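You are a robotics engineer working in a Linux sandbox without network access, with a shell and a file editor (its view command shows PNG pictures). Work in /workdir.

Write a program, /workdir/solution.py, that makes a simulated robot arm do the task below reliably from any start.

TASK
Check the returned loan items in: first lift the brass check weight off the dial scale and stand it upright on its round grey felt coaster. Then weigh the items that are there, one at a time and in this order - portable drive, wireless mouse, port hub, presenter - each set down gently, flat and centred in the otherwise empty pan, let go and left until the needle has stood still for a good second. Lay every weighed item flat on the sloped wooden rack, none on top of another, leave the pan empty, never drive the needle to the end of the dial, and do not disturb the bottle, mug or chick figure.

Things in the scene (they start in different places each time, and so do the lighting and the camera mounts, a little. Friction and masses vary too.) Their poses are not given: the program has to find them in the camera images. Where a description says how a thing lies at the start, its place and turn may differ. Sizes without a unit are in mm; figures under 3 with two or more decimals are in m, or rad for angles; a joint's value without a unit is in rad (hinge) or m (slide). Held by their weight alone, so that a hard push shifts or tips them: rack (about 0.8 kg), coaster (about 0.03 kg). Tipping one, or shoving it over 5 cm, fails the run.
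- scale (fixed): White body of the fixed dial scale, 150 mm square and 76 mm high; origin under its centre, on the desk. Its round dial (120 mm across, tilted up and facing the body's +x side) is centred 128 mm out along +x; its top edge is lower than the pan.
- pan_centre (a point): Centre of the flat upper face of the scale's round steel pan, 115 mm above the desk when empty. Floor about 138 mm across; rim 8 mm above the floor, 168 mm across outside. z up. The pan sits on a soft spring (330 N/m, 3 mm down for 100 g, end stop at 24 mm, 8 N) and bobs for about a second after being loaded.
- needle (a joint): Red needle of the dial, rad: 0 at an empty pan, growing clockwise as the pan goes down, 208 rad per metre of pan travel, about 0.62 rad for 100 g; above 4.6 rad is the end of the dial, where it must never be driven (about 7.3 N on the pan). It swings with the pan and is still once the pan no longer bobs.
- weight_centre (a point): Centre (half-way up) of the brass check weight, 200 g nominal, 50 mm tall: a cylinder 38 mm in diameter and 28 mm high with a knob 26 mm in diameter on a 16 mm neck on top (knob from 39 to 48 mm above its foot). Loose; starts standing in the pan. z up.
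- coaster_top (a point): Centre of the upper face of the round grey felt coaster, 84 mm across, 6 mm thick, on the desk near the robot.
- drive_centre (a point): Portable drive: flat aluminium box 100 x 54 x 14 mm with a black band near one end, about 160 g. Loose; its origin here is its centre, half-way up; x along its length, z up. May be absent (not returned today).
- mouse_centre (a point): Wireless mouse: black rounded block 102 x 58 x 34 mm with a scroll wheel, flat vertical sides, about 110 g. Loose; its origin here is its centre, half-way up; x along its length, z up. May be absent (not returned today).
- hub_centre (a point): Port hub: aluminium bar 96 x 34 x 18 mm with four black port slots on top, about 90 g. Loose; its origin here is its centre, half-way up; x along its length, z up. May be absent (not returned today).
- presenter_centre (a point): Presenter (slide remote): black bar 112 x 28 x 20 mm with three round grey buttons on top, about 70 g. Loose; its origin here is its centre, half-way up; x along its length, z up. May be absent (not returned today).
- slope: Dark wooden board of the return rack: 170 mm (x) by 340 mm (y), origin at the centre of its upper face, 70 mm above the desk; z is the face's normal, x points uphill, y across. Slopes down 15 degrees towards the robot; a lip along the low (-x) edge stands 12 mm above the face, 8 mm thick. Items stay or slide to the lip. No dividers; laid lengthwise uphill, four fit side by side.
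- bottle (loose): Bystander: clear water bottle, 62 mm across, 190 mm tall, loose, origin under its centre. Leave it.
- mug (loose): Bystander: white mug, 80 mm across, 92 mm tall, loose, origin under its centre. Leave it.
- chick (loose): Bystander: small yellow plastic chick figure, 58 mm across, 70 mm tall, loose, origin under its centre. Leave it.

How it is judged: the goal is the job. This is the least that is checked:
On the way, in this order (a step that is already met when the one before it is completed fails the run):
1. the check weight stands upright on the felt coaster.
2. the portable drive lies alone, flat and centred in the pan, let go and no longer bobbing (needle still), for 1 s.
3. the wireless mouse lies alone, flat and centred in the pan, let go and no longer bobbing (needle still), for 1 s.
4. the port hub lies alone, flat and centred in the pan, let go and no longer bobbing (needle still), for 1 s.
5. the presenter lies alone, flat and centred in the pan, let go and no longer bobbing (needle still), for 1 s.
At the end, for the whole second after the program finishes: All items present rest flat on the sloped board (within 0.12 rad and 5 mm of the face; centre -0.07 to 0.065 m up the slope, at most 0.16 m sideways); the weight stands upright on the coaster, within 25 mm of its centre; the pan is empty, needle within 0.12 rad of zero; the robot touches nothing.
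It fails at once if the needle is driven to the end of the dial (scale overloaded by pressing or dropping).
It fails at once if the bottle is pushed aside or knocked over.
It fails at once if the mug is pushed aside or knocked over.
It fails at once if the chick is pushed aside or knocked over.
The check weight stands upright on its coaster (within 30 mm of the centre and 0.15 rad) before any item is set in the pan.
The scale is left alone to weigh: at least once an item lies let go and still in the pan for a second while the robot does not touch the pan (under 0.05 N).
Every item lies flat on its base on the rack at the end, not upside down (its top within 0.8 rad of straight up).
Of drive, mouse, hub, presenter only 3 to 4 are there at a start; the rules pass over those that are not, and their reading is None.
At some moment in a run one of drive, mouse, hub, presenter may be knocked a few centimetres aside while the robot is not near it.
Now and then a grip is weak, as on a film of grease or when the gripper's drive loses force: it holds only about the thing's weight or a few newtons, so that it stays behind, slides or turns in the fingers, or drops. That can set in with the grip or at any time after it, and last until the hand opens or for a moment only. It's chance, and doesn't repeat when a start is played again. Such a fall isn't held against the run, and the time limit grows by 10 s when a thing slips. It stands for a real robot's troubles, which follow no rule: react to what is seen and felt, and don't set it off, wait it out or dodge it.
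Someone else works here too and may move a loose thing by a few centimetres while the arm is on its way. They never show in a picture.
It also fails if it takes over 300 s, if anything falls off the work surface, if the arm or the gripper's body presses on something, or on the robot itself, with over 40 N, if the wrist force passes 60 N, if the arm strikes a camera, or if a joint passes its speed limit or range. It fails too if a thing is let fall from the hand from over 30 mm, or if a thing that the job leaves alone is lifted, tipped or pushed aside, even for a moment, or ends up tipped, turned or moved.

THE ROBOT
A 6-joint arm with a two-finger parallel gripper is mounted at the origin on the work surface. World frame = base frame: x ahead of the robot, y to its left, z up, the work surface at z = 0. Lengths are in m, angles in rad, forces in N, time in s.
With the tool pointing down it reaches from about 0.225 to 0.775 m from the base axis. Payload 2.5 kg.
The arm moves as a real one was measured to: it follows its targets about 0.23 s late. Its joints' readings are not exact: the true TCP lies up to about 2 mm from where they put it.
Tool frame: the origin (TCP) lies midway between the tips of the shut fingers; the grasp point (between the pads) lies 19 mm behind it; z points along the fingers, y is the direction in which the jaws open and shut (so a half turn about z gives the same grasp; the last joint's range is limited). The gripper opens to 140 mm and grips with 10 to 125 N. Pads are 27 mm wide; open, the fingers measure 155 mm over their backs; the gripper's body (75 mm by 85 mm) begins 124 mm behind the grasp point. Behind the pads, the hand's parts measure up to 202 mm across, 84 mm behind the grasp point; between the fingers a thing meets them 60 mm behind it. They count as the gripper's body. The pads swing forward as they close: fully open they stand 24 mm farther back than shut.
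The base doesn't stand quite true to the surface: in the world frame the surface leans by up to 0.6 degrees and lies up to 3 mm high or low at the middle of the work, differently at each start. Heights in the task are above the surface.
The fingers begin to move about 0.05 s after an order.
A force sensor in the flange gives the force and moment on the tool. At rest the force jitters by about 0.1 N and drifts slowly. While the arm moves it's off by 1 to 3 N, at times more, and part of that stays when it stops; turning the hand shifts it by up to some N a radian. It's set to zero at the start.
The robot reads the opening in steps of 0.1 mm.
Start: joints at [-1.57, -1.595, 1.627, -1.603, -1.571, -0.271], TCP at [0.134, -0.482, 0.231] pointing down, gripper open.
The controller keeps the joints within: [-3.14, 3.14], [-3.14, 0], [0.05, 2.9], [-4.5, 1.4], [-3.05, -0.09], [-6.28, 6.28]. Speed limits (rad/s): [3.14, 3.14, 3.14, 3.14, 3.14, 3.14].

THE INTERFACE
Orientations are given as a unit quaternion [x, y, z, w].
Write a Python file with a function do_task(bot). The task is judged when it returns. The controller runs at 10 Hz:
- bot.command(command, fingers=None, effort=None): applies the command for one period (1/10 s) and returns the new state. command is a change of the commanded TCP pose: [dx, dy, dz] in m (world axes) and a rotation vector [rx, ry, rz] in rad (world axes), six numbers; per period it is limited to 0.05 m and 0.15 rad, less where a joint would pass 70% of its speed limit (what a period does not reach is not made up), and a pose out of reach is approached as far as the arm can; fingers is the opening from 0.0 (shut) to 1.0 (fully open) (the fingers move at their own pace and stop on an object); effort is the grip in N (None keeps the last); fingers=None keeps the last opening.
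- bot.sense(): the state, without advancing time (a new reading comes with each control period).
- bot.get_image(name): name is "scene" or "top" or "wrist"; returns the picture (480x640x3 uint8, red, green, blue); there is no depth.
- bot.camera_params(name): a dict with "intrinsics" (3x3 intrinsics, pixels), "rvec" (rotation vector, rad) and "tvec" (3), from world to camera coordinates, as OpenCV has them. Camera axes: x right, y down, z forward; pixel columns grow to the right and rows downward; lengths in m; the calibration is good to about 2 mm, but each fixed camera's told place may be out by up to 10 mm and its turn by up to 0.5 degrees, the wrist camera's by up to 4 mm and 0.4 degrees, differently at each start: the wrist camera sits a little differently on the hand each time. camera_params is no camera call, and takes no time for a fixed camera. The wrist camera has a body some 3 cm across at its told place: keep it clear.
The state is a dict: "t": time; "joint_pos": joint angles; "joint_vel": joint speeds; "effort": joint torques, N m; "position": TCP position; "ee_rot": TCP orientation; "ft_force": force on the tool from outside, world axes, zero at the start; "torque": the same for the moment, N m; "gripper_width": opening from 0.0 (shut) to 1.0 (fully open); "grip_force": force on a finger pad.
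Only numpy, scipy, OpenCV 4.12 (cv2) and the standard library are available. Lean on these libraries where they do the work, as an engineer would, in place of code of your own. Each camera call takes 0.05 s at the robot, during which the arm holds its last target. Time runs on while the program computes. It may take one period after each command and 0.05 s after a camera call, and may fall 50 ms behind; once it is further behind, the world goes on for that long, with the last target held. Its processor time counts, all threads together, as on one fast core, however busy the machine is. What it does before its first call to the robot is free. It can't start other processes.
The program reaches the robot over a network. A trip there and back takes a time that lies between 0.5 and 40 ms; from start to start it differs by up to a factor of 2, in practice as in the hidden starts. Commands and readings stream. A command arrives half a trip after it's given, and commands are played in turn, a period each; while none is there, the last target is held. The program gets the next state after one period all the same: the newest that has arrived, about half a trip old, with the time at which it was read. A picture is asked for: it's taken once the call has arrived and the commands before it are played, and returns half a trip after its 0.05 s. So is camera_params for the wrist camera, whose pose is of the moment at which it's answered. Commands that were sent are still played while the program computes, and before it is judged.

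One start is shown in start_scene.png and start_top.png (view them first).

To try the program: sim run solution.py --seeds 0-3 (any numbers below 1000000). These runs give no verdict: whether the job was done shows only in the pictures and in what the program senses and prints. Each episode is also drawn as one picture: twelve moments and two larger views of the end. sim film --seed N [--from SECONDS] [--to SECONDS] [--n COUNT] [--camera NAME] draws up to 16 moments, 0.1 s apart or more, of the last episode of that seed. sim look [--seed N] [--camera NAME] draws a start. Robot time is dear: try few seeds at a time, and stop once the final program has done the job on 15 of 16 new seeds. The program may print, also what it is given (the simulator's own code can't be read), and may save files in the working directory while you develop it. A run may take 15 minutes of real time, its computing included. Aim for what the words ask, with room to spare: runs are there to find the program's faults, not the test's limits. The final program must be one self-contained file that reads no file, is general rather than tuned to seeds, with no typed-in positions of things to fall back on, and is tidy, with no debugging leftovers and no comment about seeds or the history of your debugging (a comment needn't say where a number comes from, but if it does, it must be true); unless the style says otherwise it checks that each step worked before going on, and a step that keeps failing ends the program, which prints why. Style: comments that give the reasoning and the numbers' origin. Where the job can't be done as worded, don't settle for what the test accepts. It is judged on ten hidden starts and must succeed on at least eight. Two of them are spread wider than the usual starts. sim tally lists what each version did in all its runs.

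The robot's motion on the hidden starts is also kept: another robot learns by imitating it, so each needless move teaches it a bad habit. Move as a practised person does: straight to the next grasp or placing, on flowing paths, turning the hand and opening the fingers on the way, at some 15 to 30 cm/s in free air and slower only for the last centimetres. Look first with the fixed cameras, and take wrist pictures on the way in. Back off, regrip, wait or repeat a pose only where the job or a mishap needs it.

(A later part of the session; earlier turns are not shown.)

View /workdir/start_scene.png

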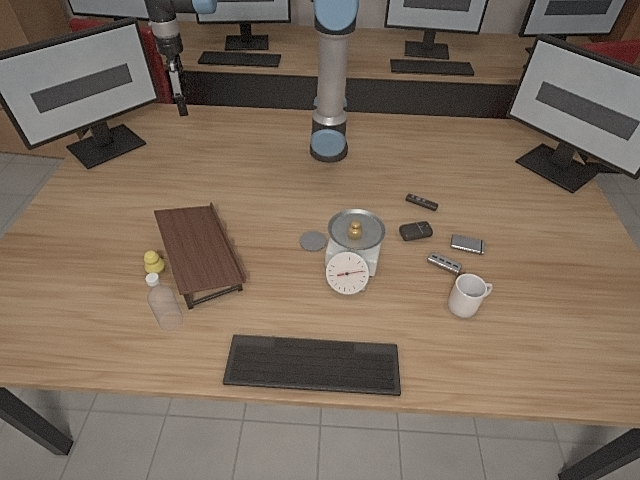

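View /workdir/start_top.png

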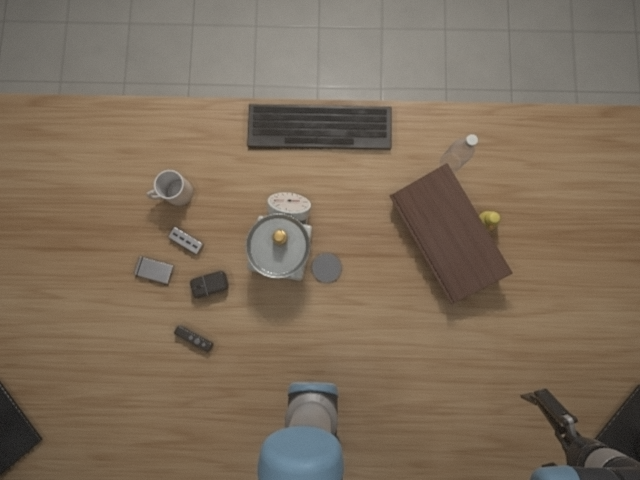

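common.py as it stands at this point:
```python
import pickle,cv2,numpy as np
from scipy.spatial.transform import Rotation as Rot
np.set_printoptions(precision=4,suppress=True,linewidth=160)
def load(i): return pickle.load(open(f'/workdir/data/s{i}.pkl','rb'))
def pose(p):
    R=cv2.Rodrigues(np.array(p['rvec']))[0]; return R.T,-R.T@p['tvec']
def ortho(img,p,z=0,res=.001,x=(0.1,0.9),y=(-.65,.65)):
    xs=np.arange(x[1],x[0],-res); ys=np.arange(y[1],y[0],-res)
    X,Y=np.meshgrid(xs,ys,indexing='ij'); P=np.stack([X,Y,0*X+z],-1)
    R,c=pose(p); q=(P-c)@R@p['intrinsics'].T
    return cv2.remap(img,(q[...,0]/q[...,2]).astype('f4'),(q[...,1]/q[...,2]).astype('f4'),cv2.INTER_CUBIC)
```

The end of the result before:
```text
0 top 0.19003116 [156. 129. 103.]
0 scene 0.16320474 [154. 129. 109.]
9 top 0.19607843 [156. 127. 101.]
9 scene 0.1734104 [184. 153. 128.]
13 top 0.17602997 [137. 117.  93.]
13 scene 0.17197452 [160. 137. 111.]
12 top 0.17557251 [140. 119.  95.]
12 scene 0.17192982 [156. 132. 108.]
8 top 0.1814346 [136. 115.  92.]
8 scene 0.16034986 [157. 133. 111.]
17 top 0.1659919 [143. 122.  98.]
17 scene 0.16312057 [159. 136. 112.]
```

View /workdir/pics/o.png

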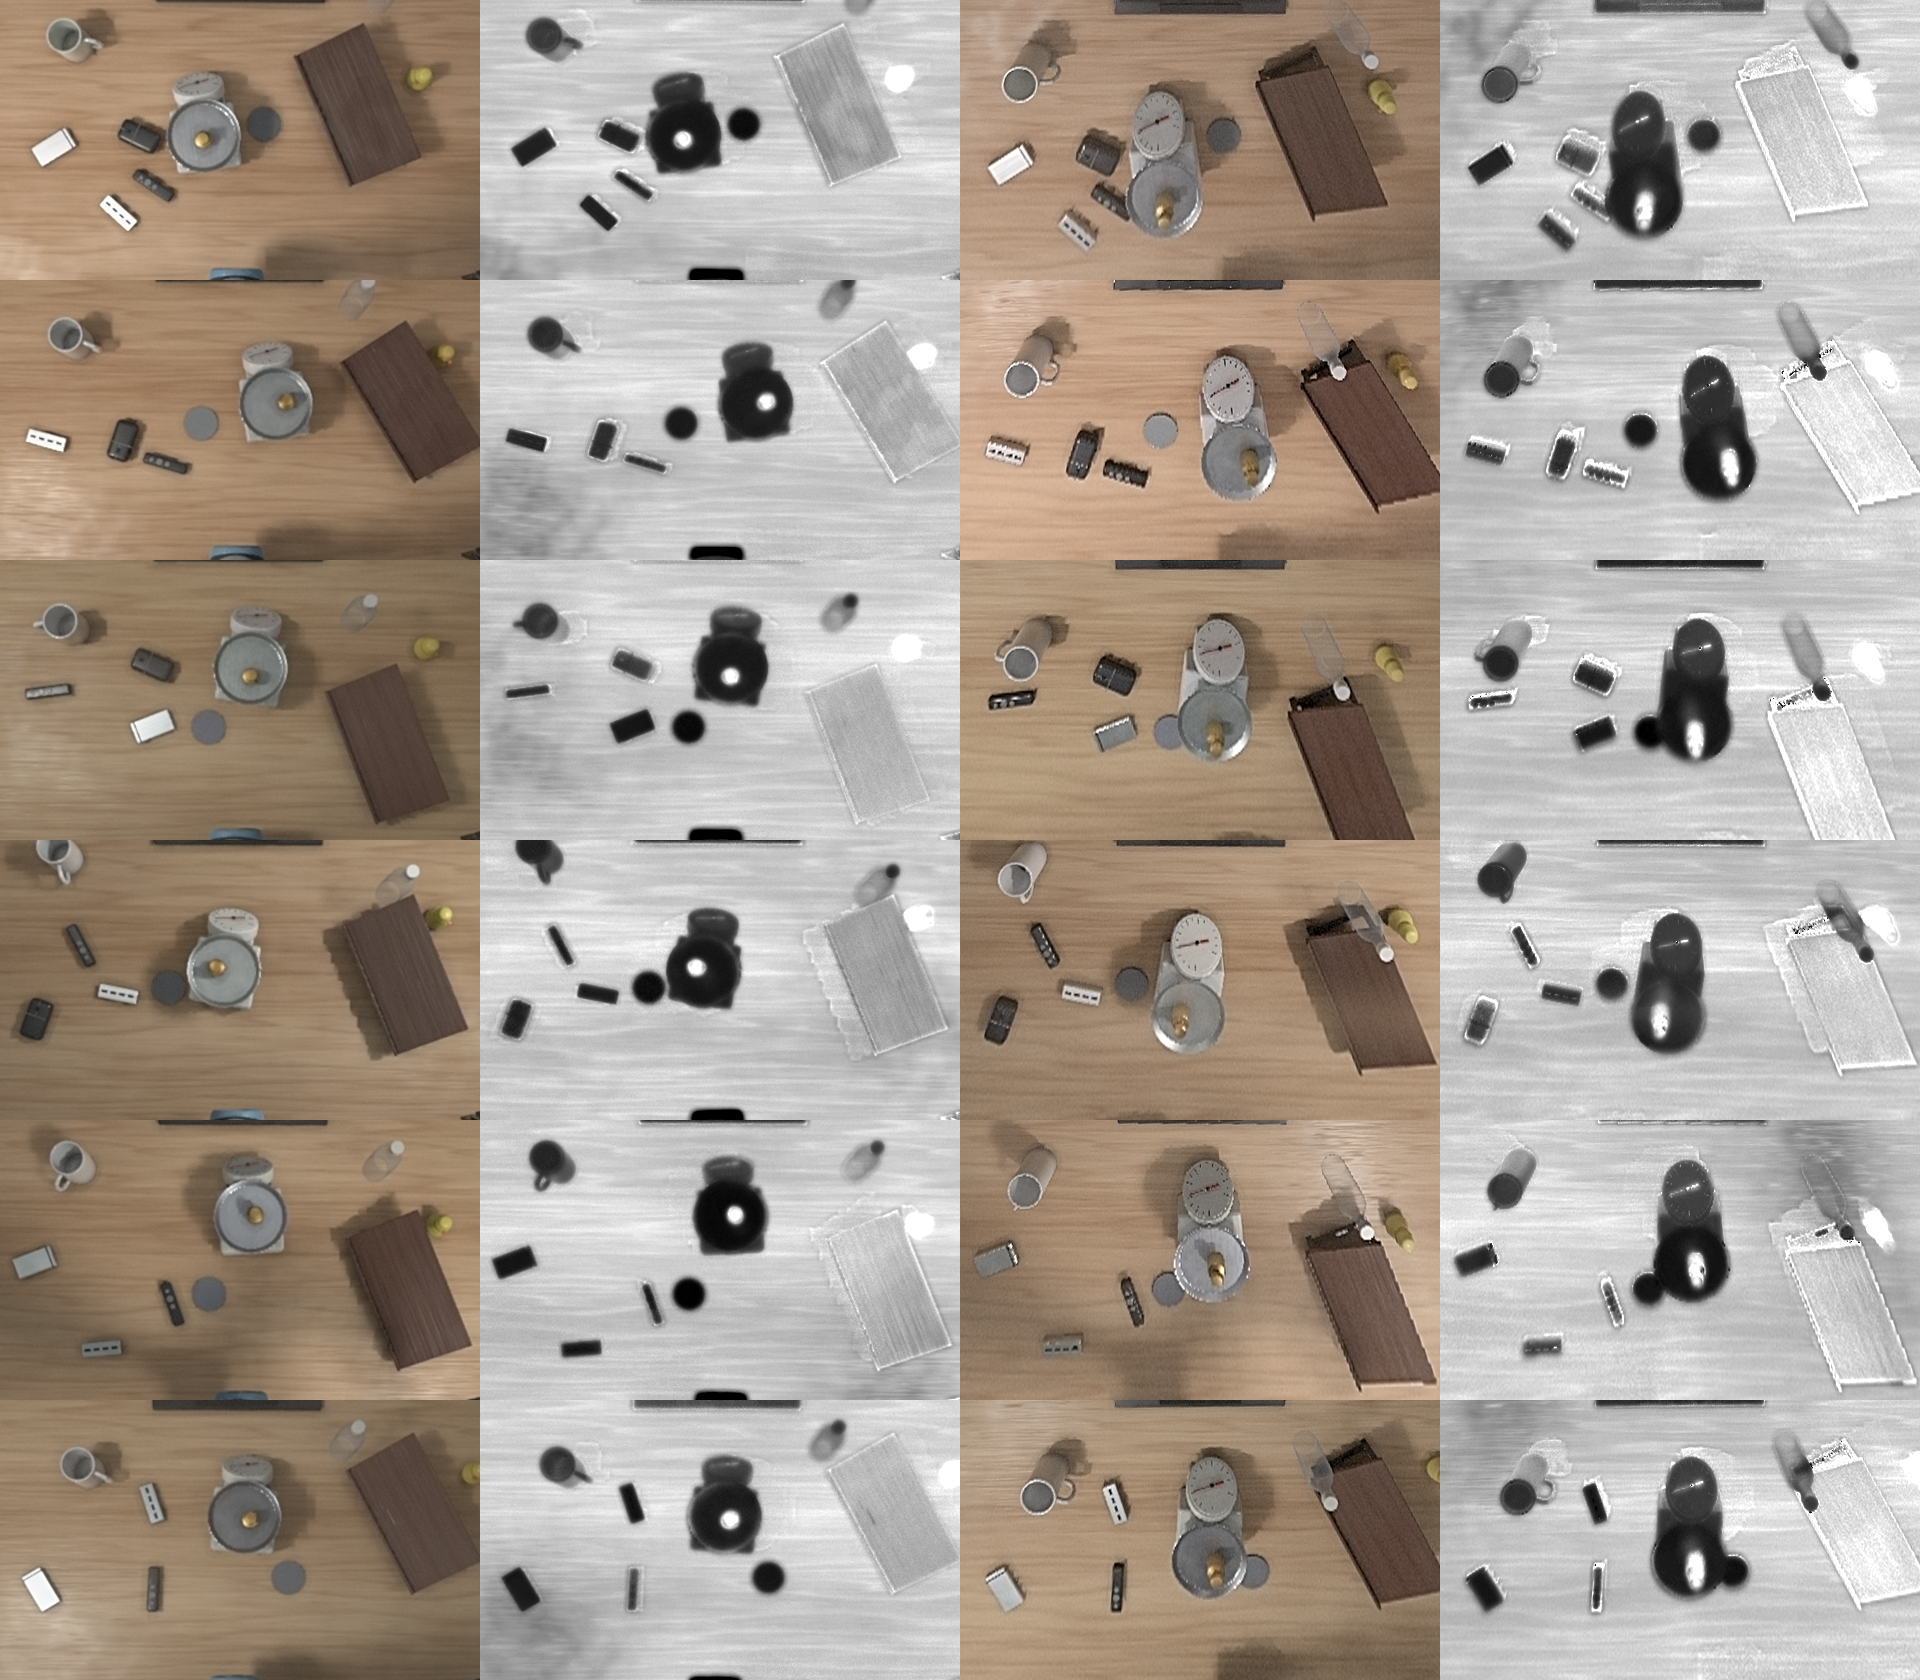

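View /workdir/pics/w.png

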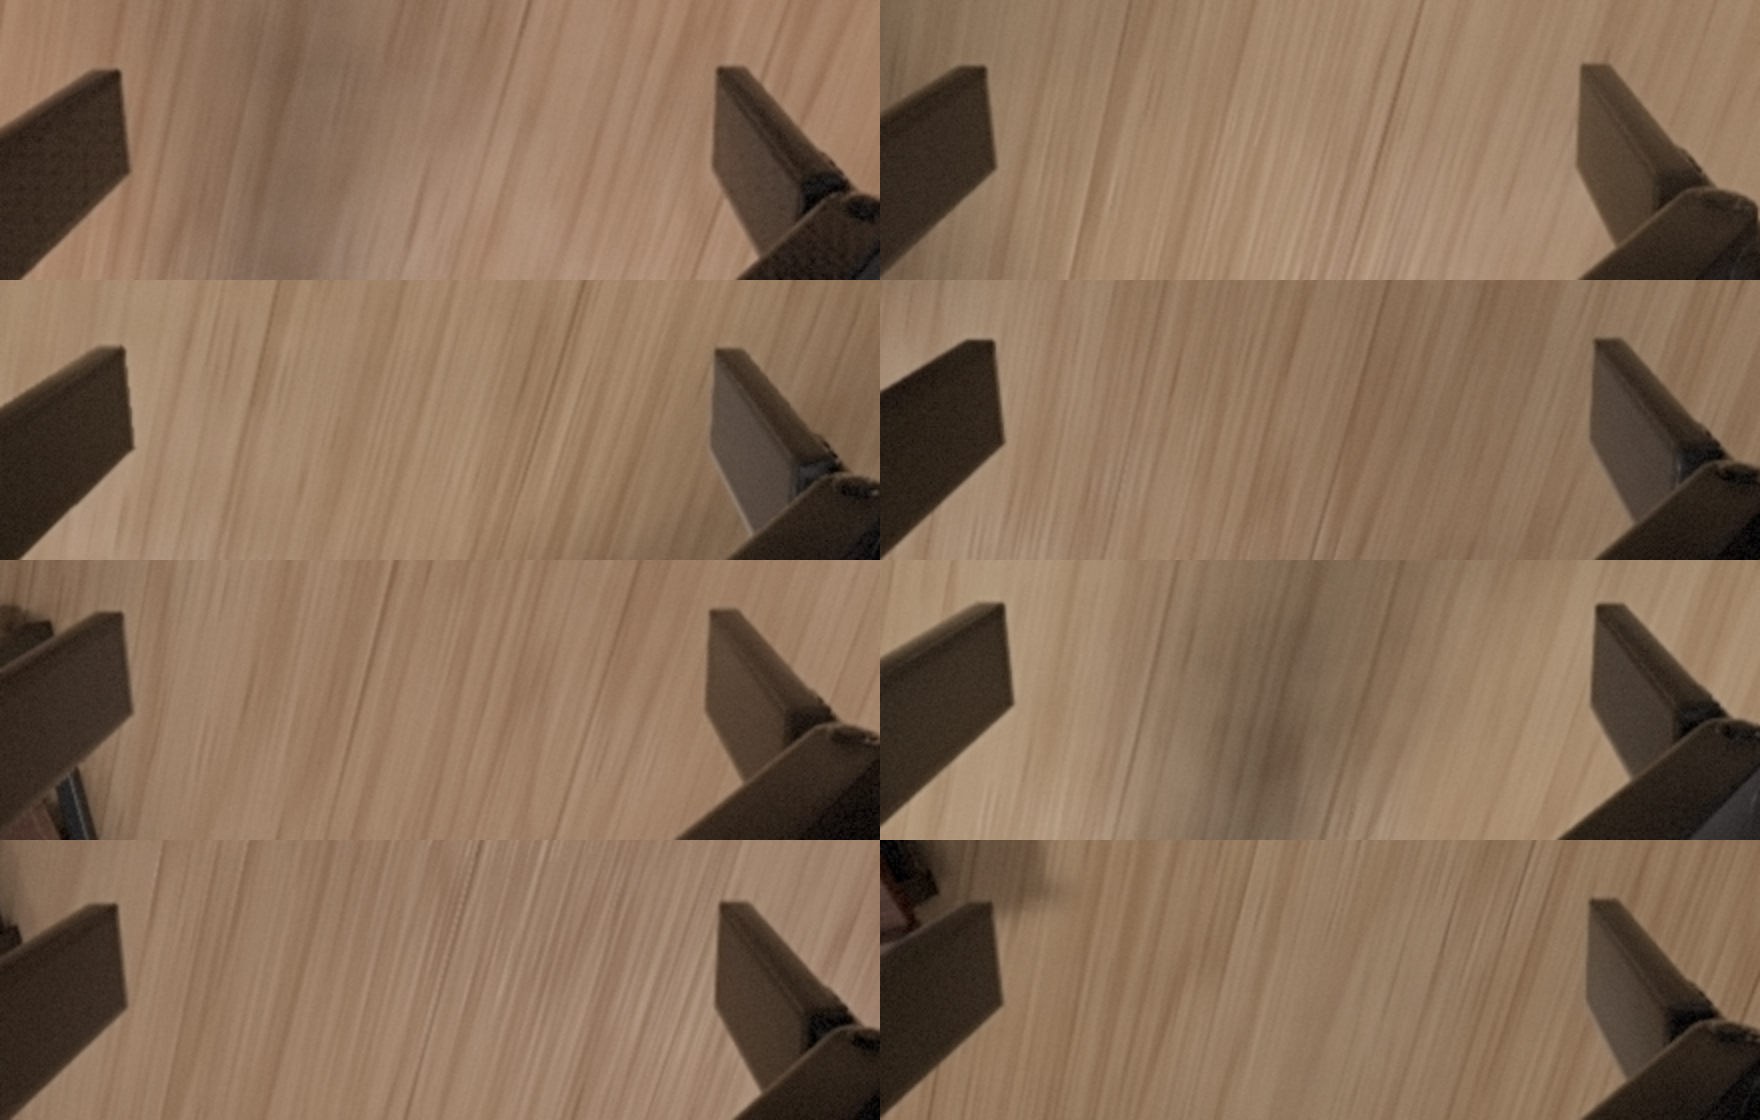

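```bash
cd /workdir; cat > probe.py <<'E'
import numpy as np, cv2, pickle, time
from scipy.spatial.transform import Rotation as Rot
def do_task(bot):
    s=bot.sense(); L=[]; P=[]
    cur=[s['position'].copy(),Rot.from_quat(s['ee_rot'])]
    def R(yaw): return Rot.from_euler('z',yaw)*Rot.from_euler('x',np.pi)
    def step(p,r,f=None,e=None,tag=''):
        s=bot.command(np.r_[p-cur[0],(r*cur[1].inv()).as_rotvec()],f,e); cur[:]=[p.copy(),r]
        L.append(dict(s,cmd=p.copy(),cr=r.as_quat(),f=f,tag=tag)); return s
    def pic(tag,n='wrist',par=True):
        a=bot.sense(); im=bot.get_image(n); b=bot.sense(); p=bot.camera_params(n) if par else None; c=bot.sense()
        P.append(dict(tag=tag,im=im,p=p,a=a,b=b,c=c,n=n))
    def go(p,yaw,v=.25,f=None,hold=6,pics=(),par=True):
        p=np.array(p);p0,r0=cur; rv=(R(yaw)*r0.inv()).as_rotvec()
        n=int(max(np.linalg.norm(p-p0)/v,np.linalg.norm(rv)/.8)*13)+3
        for i in range(1,n+1):
            u=i/n;u=u*u*(3-2*u); step(p0+(p-p0)*u,Rot.from_rotvec(rv*u)*r0,f)
            if any(int(n*q)==i for q in pics): pic('mov',par=par)
        for i in range(hold): step(*cur)
    go([.5,.078,.26],-1.0,f=.5,pics=(.75,)); pic('pan_hi')
    go([.5,.078,.18],-1.0,pics=(.5,),par=False); pic('pan_lo'); pic('sc','scene')
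    go([.53,-.058,.2],-1.0,pics=(.5,),par=False); pic('coaster')
    go([.57,-.28,.2],-1.1,pics=(.5,),par=True); pic('rack')
    go([.5,.25,.2],1.1,f=.6); pic('mouse'); go([.51,.247,.1],1.1);pic('mouse_lo'); go([.51,.247,.16],1.1,hold=0)
    go([.482,.46,.12],2.1,hold=6); pic('drive'); go([.482,.46,.05],2.1,pics=(.5,),par=False); pic('drive_lo');go([.482,.46,.12],2.1,hold=0)
    go([.32,.30,.10],.8,f=.45); pic('hub');go([.389,.213,.08],1.0); pic('pres')
    go([.3,.1,.06],0)
    for f in (1,.7,.4,.2,0):
        for i in range(10): step(*cur,f,tag='fing')
        pic('f%.1f'%f); pic('s%.1f'%f,'scene')
    go([.3,.1,.012],0)
    for f in (0,.6):
      for i in range(8): step(*cur,f)
      f0=bot.sense()['ft_force'][2]
      for i in range(60):
        s=step(cur[0]-[0,0,.0006],cur[1],tag='touch')
        if s['ft_force'][2]-f0>3: break
      for i in range(5): step(*cur,tag='touch')
      pic('touch')
      go(cur[0]+[0,0,.01],0,hold=2)
    pickle.dump((L,P),open('/workdir/data/probe.pkl','wb'))
E
sim run probe.py --seeds 0; python3 - <<'E'
from common import *
L,P=pickle.load(open('data/probe.pkl','rb'))
for l in L[:40]+[l for l in L if l['tag']=='touch']: print('%.3f'%l['t'],l['cmd'],l['position']-l['cmd'],l['ft_force'],'%.1f'%(l['gripper_width']*140))
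print([round(l['gripper_width']*140,1) for l in L if l['tag']=='fing'])
for p in P: print(p['tag'],p['a']['t'],p['b']['t'],p['c']['t'])
ims=[p['im'] for p in P if p['n']=='wrist']
ims+=[ims[0]*0]*(24-len(ims))
for j in (0,1): cv2.imwrite(f'pics/w{j}.png',cv2.resize(np.vstack([np.hstack(ims[i:i+4]) for i in range(j*12,j*12+12,4)]),None,fx=.78,fy=.78,interpolation=cv2.INTER_AREA)[...,::-1])
E
```

View /workdir/pics/w0.png

View /workdir/pics/w1.png

```text
seed 0: stopped at 37.44 s: the force at the wrist passed 60 N (37.44 s)
  peaks (forces smoothed over 0.04 s; joint_speed as a share of its limit): {'wrist_N': 61.43, 'joint_speed': 0.24}
seed 0 drawn, picture: /workdir/pics/film_23_0.png
1 run
Traceback (most recent call last):
  File "<stdin>", line 2, in <module>
FileNotFoundError: [Errno 2] No such file or directory: 'data/probe.pkl'
```

```text
The path /workdir/pics/w0.png does not exist. Please provide a valid path.
```

```text
The path /workdir/pics/w1.png does not exist. Please provide a valid path.
```

View /workdir/pics/film_23_0.png

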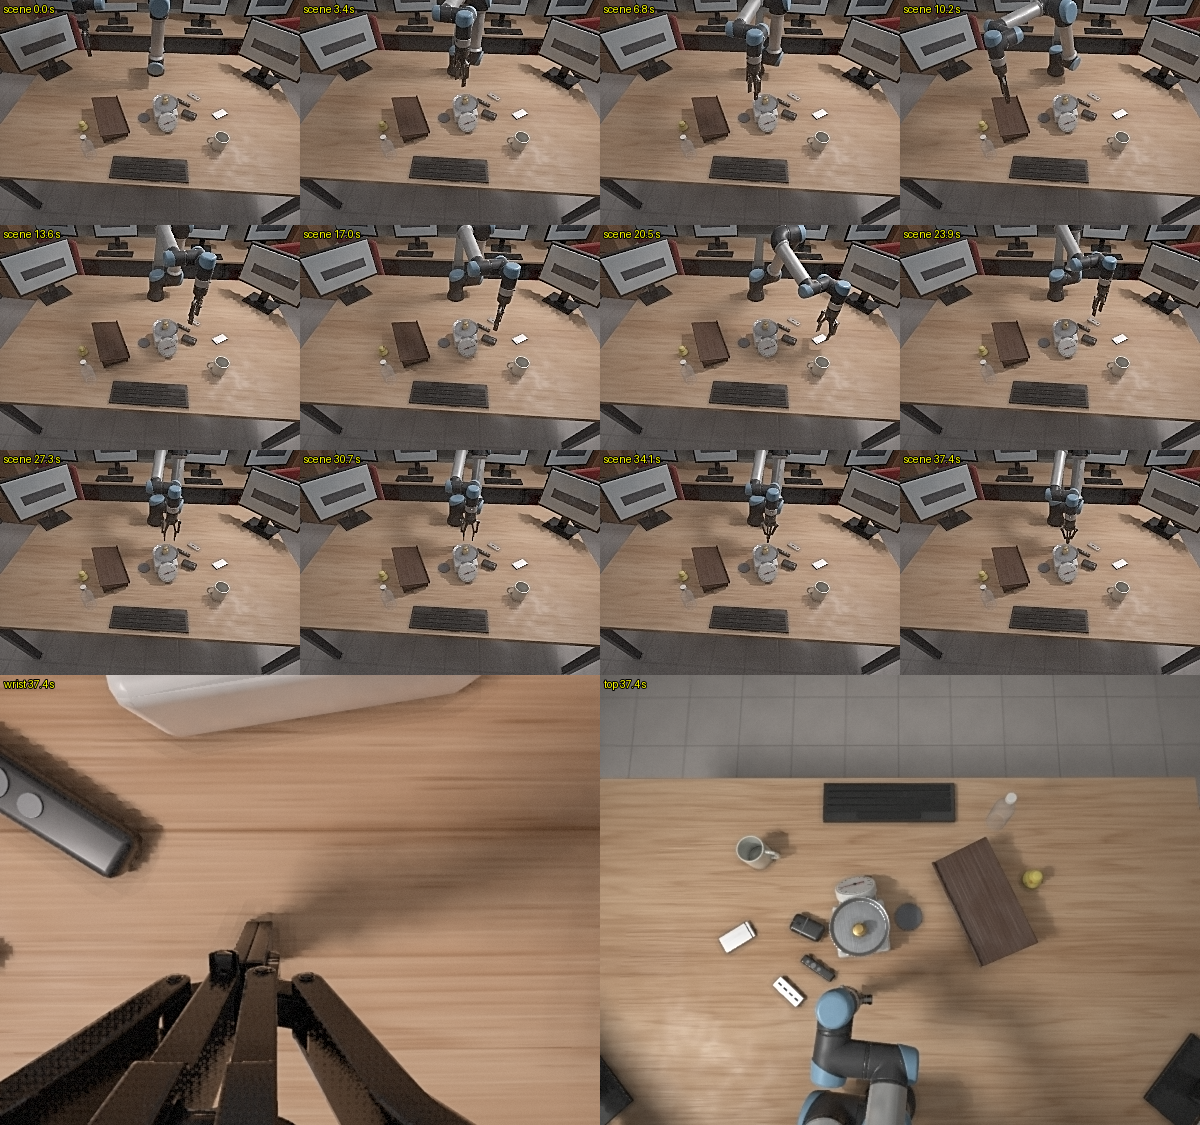

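```bash
cd /workdir; python3 - <<'E'
t=open('probe.py').read()
i=t.index("    go([.3,.1,.012],0)")
t=t[:i]+'''    pickle.dump((L,P),open('/workdir/data/probe.pkl','wb'))
    go([.3,.1,.008],0)
    for f in (0,.6):
      for i in range(8): step(*cur,f)
      f0=bot.sense()['ft_force'][2]
      for i in range(70):
        s=step(cur[0]-[0,0,.0003],cur[1],tag='touch')
        if s['ft_force'][2]-f0>2.5: break
      for i in range(5): step(s['position']+[0,0,.001],cur[1],tag='touch')
      pic('touch')
      pickle.dump((L,P),open('/workdir/data/probe.pkl','wb'))
'''
open('probe.py','w').write(t)
E
sim run probe.py --seeds 0; cat > an.py <<'E'
from common import *
L,P=pickle.load(open('data/probe.pkl','rb'))
for l in L[:50]+[l for l in L if l['tag']=='touch']: print('%.3f'%l['t'],l['cmd'],l['position']-l['cmd'],l['ft_force'].round(1),'%.1f'%(l['gripper_width']*140))
print([round(l['gripper_width']*140,1) for l in L if l['tag']=='fing'])
for p in P: print(p['tag'],p['a']['t'],p['b']['t'],p['c']['t'])
ims=[p['im'] for p in P if p['n']=='wrist']
ims+=[ims[0]*0]*(24-len(ims))
for j in (0,1): cv2.imwrite(f'pics/w{j}.png',cv2.resize(np.vstack([np.hstack(ims[i:i+4]) for i in range(j*12,j*12+12,4)]),None,fx=.78,fy=.78,interpolation=cv2.INTER_AREA)[...,::-1])
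E
python3 an.py
```

View /workdir/pics/w0.png

View /workdir/pics/w1.png

```text
seed 0: ran (43.49 s, 0.05 s of it while the program computed)
  peaks (forces smoothed over 0.04 s; joint_speed as a share of its limit): {'wrist_N': 27.5, 'joint_speed': 0.24}
seed 0 drawn, picture: /workdir/pics/film_24_0.png
1 run
0.092 [ 0.135  -0.4804  0.2312] [-0.0008 -0.0012 -0.    ] [-0.2 -0.3 -0. ] 134.1
0.192 [ 0.1373 -0.4769  0.2314] [-0.0029 -0.0044 -0.0002] [-0.3 -0.1 -0.1] 109.4
0.292 [ 0.1411 -0.4712  0.2317] [-0.0057 -0.0087 -0.0005] [-0.2 -1.4 -0.6] 84.3
0.392 [ 0.1461 -0.4634  0.2321] [-0.0088 -0.0134 -0.0007] [-1.  -0.6  0.4] 70.1
0.492 [ 0.1525 -0.4537  0.2326] [-0.0118 -0.0181 -0.001 ] [-0.6 -0.  -0.5] 69.9
0.592 [ 0.16   -0.4423  0.2332] [-0.0147 -0.0227 -0.0012] [-1.4  0.3 -1.4] 69.9
0.692 [ 0.1686 -0.4291  0.2339] [-0.0175 -0.0271 -0.0013] [-1.7  0.1 -0.3] 69.9
0.792 [ 0.1781 -0.4145  0.2346] [-0.02   -0.0311 -0.0015] [-1.   0.5 -0.5] 69.9
0.892 [ 0.1886 -0.3984  0.2355] [-0.0223 -0.0349 -0.0016] [-0.9 -0.7 -1.2] 69.9
0.992 [ 0.1999 -0.3811  0.2364] [-0.0244 -0.0383 -0.0018] [-0.4  0.3 -0.7] 69.9
1.092 [ 0.212  -0.3627  0.2373] [-0.0263 -0.0414 -0.0019] [-1.  -0.1 -0.2] 69.9
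1.192 [ 0.2247 -0.3432  0.2383] [-0.028  -0.0442 -0.002 ] [-0.7 -0.1 -0.3] 69.9
1.292 [ 0.238  -0.3229  0.2394] [-0.0294 -0.0467 -0.0021] [-2.1 -0.9 -0.1] 69.9
1.392 [ 0.2517 -0.3019  0.2404] [-0.0306 -0.0489 -0.0022] [-1.3  0.9 -1.1] 69.9
1.492 [ 0.2658 -0.2803  0.2416] [-0.0316 -0.0507 -0.0023] [-0.7  0.4 -0.3] 69.9
1.592 [ 0.2803 -0.2582  0.2427] [-0.0325 -0.0523 -0.0024] [-1.5  0.9  0.3] 69.9
1.692 [ 0.2949 -0.2358  0.2438] [-0.0331 -0.0535 -0.0026] [-1.6 -0.5 -1. ] 69.9
1.792 [ 0.3097 -0.2132  0.245 ] [-0.0336 -0.0545 -0.0026] [-2.2  0.6 -0.8] 69.9
1.892 [ 0.3245 -0.1905  0.2462] [-0.0339 -0.055  -0.0027] [-0.2  0.4  0. ] 69.9
1.992 [ 0.3393 -0.1679  0.2473] [-0.034  -0.0553 -0.0027] [-1.3  0.6 -0.4] 69.9
2.092 [ 0.354  -0.1454  0.2485] [-0.0339 -0.0553 -0.0027] [-1.6  0.3 -0.8] 69.9
2.192 [ 0.3684 -0.1234  0.2496] [-0.0337 -0.055  -0.0027] [-2.4 -0.  -0.4] 69.9
2.292 [ 0.3825 -0.1017  0.2507] [-0.0333 -0.0543 -0.0027] [-1.6  1.  -0. ] 69.9
2.392 [ 0.3963 -0.0807  0.2518] [-0.0326 -0.0533 -0.0026] [-2.3 -0.4 -1.1] 69.9
2.492 [ 0.4095 -0.0604  0.2529] [-0.0318 -0.052  -0.0025] [-2.9 -0.2 -1.3] 69.9
2.592 [ 0.4222 -0.041   0.2539] [-0.0308 -0.0503 -0.0023] [-2.9  0.2 -0.4] 69.9
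2.692 [ 0.4343 -0.0225  0.2548] [-0.0296 -0.0482 -0.0022] [-2.9  0.  -0.6] 69.9
2.867 [ 0.4456 -0.0052  0.2557] [-0.0211 -0.0343 -0.0015] [-2.5 -0.3 -0. ] 69.9
2.967 [0.4561 0.0108 0.2565] [-0.0229 -0.0367 -0.0017] [-2.3  0.5  0.4] 69.9
3.067 [0.4657 0.0255 0.2573] [-0.0231 -0.0368 -0.0016] [-2.2  0.4 -0.1] 69.9
3.167 [0.4743 0.0386 0.258 ] [-0.0219 -0.0351 -0.0015] [-2.9  0.3 -1.2] 69.9
3.267 [0.4818 0.0501 0.2586] [-0.0201 -0.032  -0.0014] [-2.3  0.3  0.6] 69.9
3.367 [0.4881 0.0598 0.2591] [-0.0177 -0.0283 -0.0012] [-3.  -1.2 -0.3] 69.9
3.467 [0.4932 0.0676 0.2595] [-0.0151 -0.024  -0.001 ] [-3.4  1.  -0.1] 69.9
3.567 [0.4969 0.0733 0.2598] [-0.0122 -0.0194 -0.0008] [-2.8 -0.6 -0.2] 69.9
3.667 [0.4992 0.0768 0.2599] [-0.009  -0.0144 -0.0006] [-2.9  0.3 -0.5] 69.9
3.767 [0.5   0.078 0.26 ] [-0.0057 -0.009  -0.0004] [-2.7 -0.  -0.1] 69.9
3.867 [0.5   0.078 0.26 ] [-0.0029 -0.0046 -0.0002] [-2.8  0.1 -0.5] 69.9
3.967 [0.5   0.078 0.26 ] [-0.0013 -0.0022 -0.0001] [-3.3  0.3 -0.6] 69.9
4.067 [0.5   0.078 0.26 ] [-0.0006 -0.001  -0.0001] [-3.2  0.8  0.5] 69.9
4.167 [0.5   0.078 0.26 ] [-0.0003 -0.0004 -0.    ] [-3.4  0.4 -0.3] 69.9
4.267 [0.5   0.078 0.26 ] [-0.0001 -0.0002 -0.    ] [-2.8  0.4 -0.2] 69.9
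4.367 [0.5   0.078 0.26 ] [-0.     -0.0001 -0.    ] [-2.9  0.5 -0.5] 69.9
4.542 [0.5    0.078  0.2556] [ 0.     -0.      0.0044] [-3.1  0.5 -0.2] 69.9
4.642 [0.5    0.078  0.2441] [ 0.0001 -0.      0.0146] [-2.8  0.   0.2] 69.9
4.742 [0.5    0.078  0.2285] [ 0.0002 -0.      0.0256] [-3.  -0.2  0.7] 69.9
4.908 [0.5    0.078  0.2115] [ 0.0002 -0.      0.0274] [-2.2  0.1 -0.2] 69.9
5.008 [0.5    0.078  0.1959] [ 0.0004 -0.      0.0329] [-2.4 -0.2  0.2] 69.9
5.108 [0.5    0.078  0.1844] [ 0.0004 -0.0001  0.0314] [-4.  -0.  -0.5] 69.9
5.208 [0.5   0.078 0.18 ] [ 0.0004 -0.      0.0226] [-2.8 -0.5 -0.8] 69.9
35.683 [0.3    0.1    0.0077] [ 0.     -0.      0.0003] [-9.7 -4.6  0.4] 0.0
35.783 [0.3    0.1    0.0074] [ 0.     -0.      0.0005] [-9.6 -4.7  0.7] 0.0
35.883 [0.3    0.1    0.0071] [ 0.     -0.      0.0006] [-10.   -4.8   0.8] 0.0
35.983 [0.3    0.1    0.0068] [ 0.     -0.      0.0007] [-9.6 -4.4  1. ] 0.0
36.083 [0.3    0.1    0.0065] [ 0.     -0.      0.0007] [-9.7 -4.5  1.3] 0.0
36.183 [0.3    0.1    0.0062] [0.     0.     0.0007] [-9.4 -4.7  0.9] 0.0
36.283 [0.3    0.1    0.0059] [ 0.     -0.      0.0007] [-9.6 -4.5  0.7] 0.0
36.383 [0.3    0.1    0.0056] [-0.     -0.      0.0007] [-9.7 -4.5  0.3] 0.0
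36.483 [0.3    0.1    0.0053] [-0.     -0.      0.0007] [-9.5 -4.5  0.4] 0.0
36.583 [0.3   0.1   0.005] [ 0.     -0.      0.0007] [-9.5 -4.4  0.9] 0.0
36.683 [0.3    0.1    0.0047] [ 0.     -0.      0.0007] [-10.   -4.4   0.4] 0.0
36.783 [0.3    0.1    0.0044] [ 0.     -0.      0.0007] [-10.   -4.4   0.5] 0.0
36.883 [0.3    0.1    0.0041] [-0.     -0.      0.0007] [-9.6 -3.9  0.6] 0.0
36.983 [0.3    0.1    0.0038] [ 0.     -0.      0.0007] [-9.3 -3.8  0.8] 0.0
37.083 [0.3    0.1    0.0035] [ 0.     -0.      0.0007] [-9.9 -4.5  0.3] 0.0
37.183 [0.3    0.1    0.0032] [ 0.     -0.      0.0007] [-9.6 -4.4  0.6] 0.0
37.283 [0.3    0.1    0.0029] [ 0.     -0.      0.0007] [-9.6 -4.5  0.9] 0.0
37.383 [0.3    0.1    0.0026] [ 0.0001 -0.      0.0009] [-16.6  -4.5  16.9] 0.0
37.483 [0.3001 0.1    0.0045] [ 0.    -0.    -0.001] [-21.7  -4.3  27.6] 0.0
37.583 [0.3001 0.1    0.0045] [-0.      0.     -0.0009] [-12.4  -4.8   5.1] 0.0
37.683 [0.3001 0.1    0.0045] [-0.     -0.     -0.0006] [-9.8 -5.   0.5] 0.0
37.783 [0.3001 0.1    0.0045] [ 0.     -0.     -0.0003] [-9.6 -5.2  0.5] 0.0
37.883 [0.3001 0.1    0.0045] [ 0.     -0.     -0.0001] [-10.2  -5.    0.5] 0.0
38.858 [0.3001 0.1    0.0042] [ 0.     -0.      0.0003] [-9.9 -5.   0.6] 84.0
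38.958 [0.3001 0.1    0.0039] [ 0.     -0.      0.0005] [-9.1 -4.6  0.7] 84.0
39.058 [0.3001 0.1    0.0036] [ 0.     -0.      0.0006] [-9.5 -4.7  0.5] 84.0
39.158 [0.3001 0.1    0.0033] [-0.     -0.      0.0007] [-9.8 -4.4  0.3] 84.0
39.258 [0.3001 0.1    0.003 ] [ 0.     -0.      0.0007] [-9.6 -4.3  0.2] 84.0
39.358 [0.3001 0.1    0.0027] [-0.     -0.      0.0007] [-9.8 -4.   0.4] 84.0
39.458 [0.3001 0.1    0.0024] [ 0.     -0.      0.0007] [-9.5 -4.1  0.6] 84.0
39.558 [0.3001 0.1    0.0021] [ 0.     -0.      0.0007] [-9.6 -4.3  0.2] 84.0
39.658 [0.3001 0.1    0.0018] [ 0.     -0.      0.0007] [-9.7 -4.   0.5] 84.0
39.758 [0.3001 0.1    0.0015] [-0.     -0.      0.0007] [-9.9 -4.4  0.8] 84.0
39.858 [0.3001 0.1    0.0012] [ 0.     -0.      0.0007] [-9.7 -3.9  0.7] 84.0
39.958 [0.3001 0.1    0.0009] [ 0.     -0.      0.0007] [-9.9 -3.7  0.4] 84.0
40.058 [0.3001 0.1    0.0006] [ 0.     -0.      0.0007] [-9.7 -3.9  0.1] 84.0
40.158 [0.3001 0.1    0.0003] [ 0.     -0.      0.0007] [-9.7 -4.1  0.1] 84.0
40.258 [0.3001 0.1    0.    ] [ 0.     -0.      0.0007] [-9.6 -4.3  0.4] 84.0
40.358 [ 0.3001  0.1    -0.0003] [ 0.     -0.      0.0007] [-9.5 -4.1  0.2] 84.0
40.458 [ 0.3001  0.1    -0.0006] [ 0.     -0.      0.0007] [-9.6 -3.8  0.6] 84.0
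40.558 [ 0.3001  0.1    -0.0009] [ 0.     -0.      0.0007] [-9.3 -4.1  0.4] 84.0
40.658 [ 0.3001  0.1    -0.0012] [ 0.     -0.      0.0007] [-9.  -4.1  0.6] 84.0
40.758 [ 0.3001  0.1    -0.0015] [ 0.     -0.      0.0007] [-9.5 -3.8  0.4] 84.0
40.858 [ 0.3001  0.1    -0.0018] [-0.     -0.      0.0007] [-9.8 -3.6  0.7] 84.0
40.958 [ 0.3001  0.1    -0.0021] [ 0.     -0.      0.0007] [-9.6 -4.   0.8] 84.0
41.058 [ 0.3001  0.1    -0.0024] [ 0.     -0.      0.0007] [-10.   -3.9   0.4] 84.0
41.158 [ 0.3001  0.1    -0.0027] [ 0.     -0.      0.0007] [-9.4 -4.4  0.7] 84.0
41.258 [ 0.3001  0.1    -0.003 ] [ 0.     -0.      0.0007] [-9.4 -3.9  0.4] 84.0
41.358 [ 0.3001  0.1    -0.0033] [ 0.     -0.      0.0007] [-9.8 -3.9 -0. ] 84.0
41.458 [ 0.3001  0.1    -0.0036] [-0.     -0.      0.0007] [-9.9 -4.2  1.6] 84.0
41.558 [ 0.3001  0.1    -0.0039] [0.0001 0.     0.0009] [-16.   -4.6  15.2] 84.0
41.658 [ 0.3002  0.1    -0.002 ] [ 0.0001  0.     -0.0011] [-19.9  -4.6  24.4] 84.0
41.758 [ 0.3002  0.1    -0.002 ] [-0.0001  0.     -0.0009] [-13.6  -4.2   6.6] 84.0
41.858 [ 0.3002  0.1    -0.002 ] [-0.     -0.     -0.0006] [-10.   -4.3   0.1] 84.0
41.958 [ 0.3002  0.1    -0.002 ] [-0.      0.     -0.0003] [-9.4 -4.4  0.3] 84.0
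42.058 [ 0.3002  0.1    -0.002 ] [ 0.     -0.     -0.0001] [-9.3 -4.4  0. ] 84.0
[68.9, 93.7, 118.7, 139.5, 140.0, 140.0, 140.0, 140.0, 140.0, 140.0, 134.1, 109.4, 98.0, 98.0, 98.0, 98.0, 98.0, 98.0, 98.0, 98.0, 92.1, 67.3, 56.0, 56.0, 56.0, 56.0, 56.0, 56.0, 56.0, 56.0, 50.1, 28.7, 28.0, 28.0, 28.0, 28.0, 28.0, 28.0, 28.0, 28.0, 22.0, 0.6, 0.0, 0.0, 0.0, 0.0, 0.0, 0.0, 0.0, 0.0]
mov 2.6917 2.7583 2.7667
pan_hi 4.3667 4.4333 4.4417
mov 4.7417 4.8083 4.8083
pan_lo 5.8083 5.8667 5.8833
sc 5.8833 5.9417 5.9417
mov 6.4417 6.5083 6.5083
coaster 7.6083 7.675 7.6833
mov 8.3833 8.45 8.4583
rack 9.7583 9.825 9.8333
mouse 14.2333 14.3 14.3083
mouse_lo 15.7083 15.775 15.7917
drive 18.8917 18.9583 18.975
mov 19.275 19.3417 19.3417
drive_lo 20.2417 20.3083 20.3167
hub 23.9167 23.9833 23.9917
pres 25.3917 25.4583 25.475
f1.0 28.975 29.0417 29.0583
s1.0 29.0583 29.1167 29.1167
f0.7 30.1167 30.1833 30.1917
s0.7 30.1917 30.2583 30.2583
f0.4 31.2583 31.3167 31.3333
s0.4 31.3333 31.4 31.4
f0.2 32.4 32.4667 32.4833
s0.2 32.4833 32.5417 32.5417
f0.0 33.5417 33.6083 33.6167
s0.0 33.6167 33.6833 33.6833
touch 37.8833 37.9417 37.9583
touch 42.0583 42.125 42.1333
```

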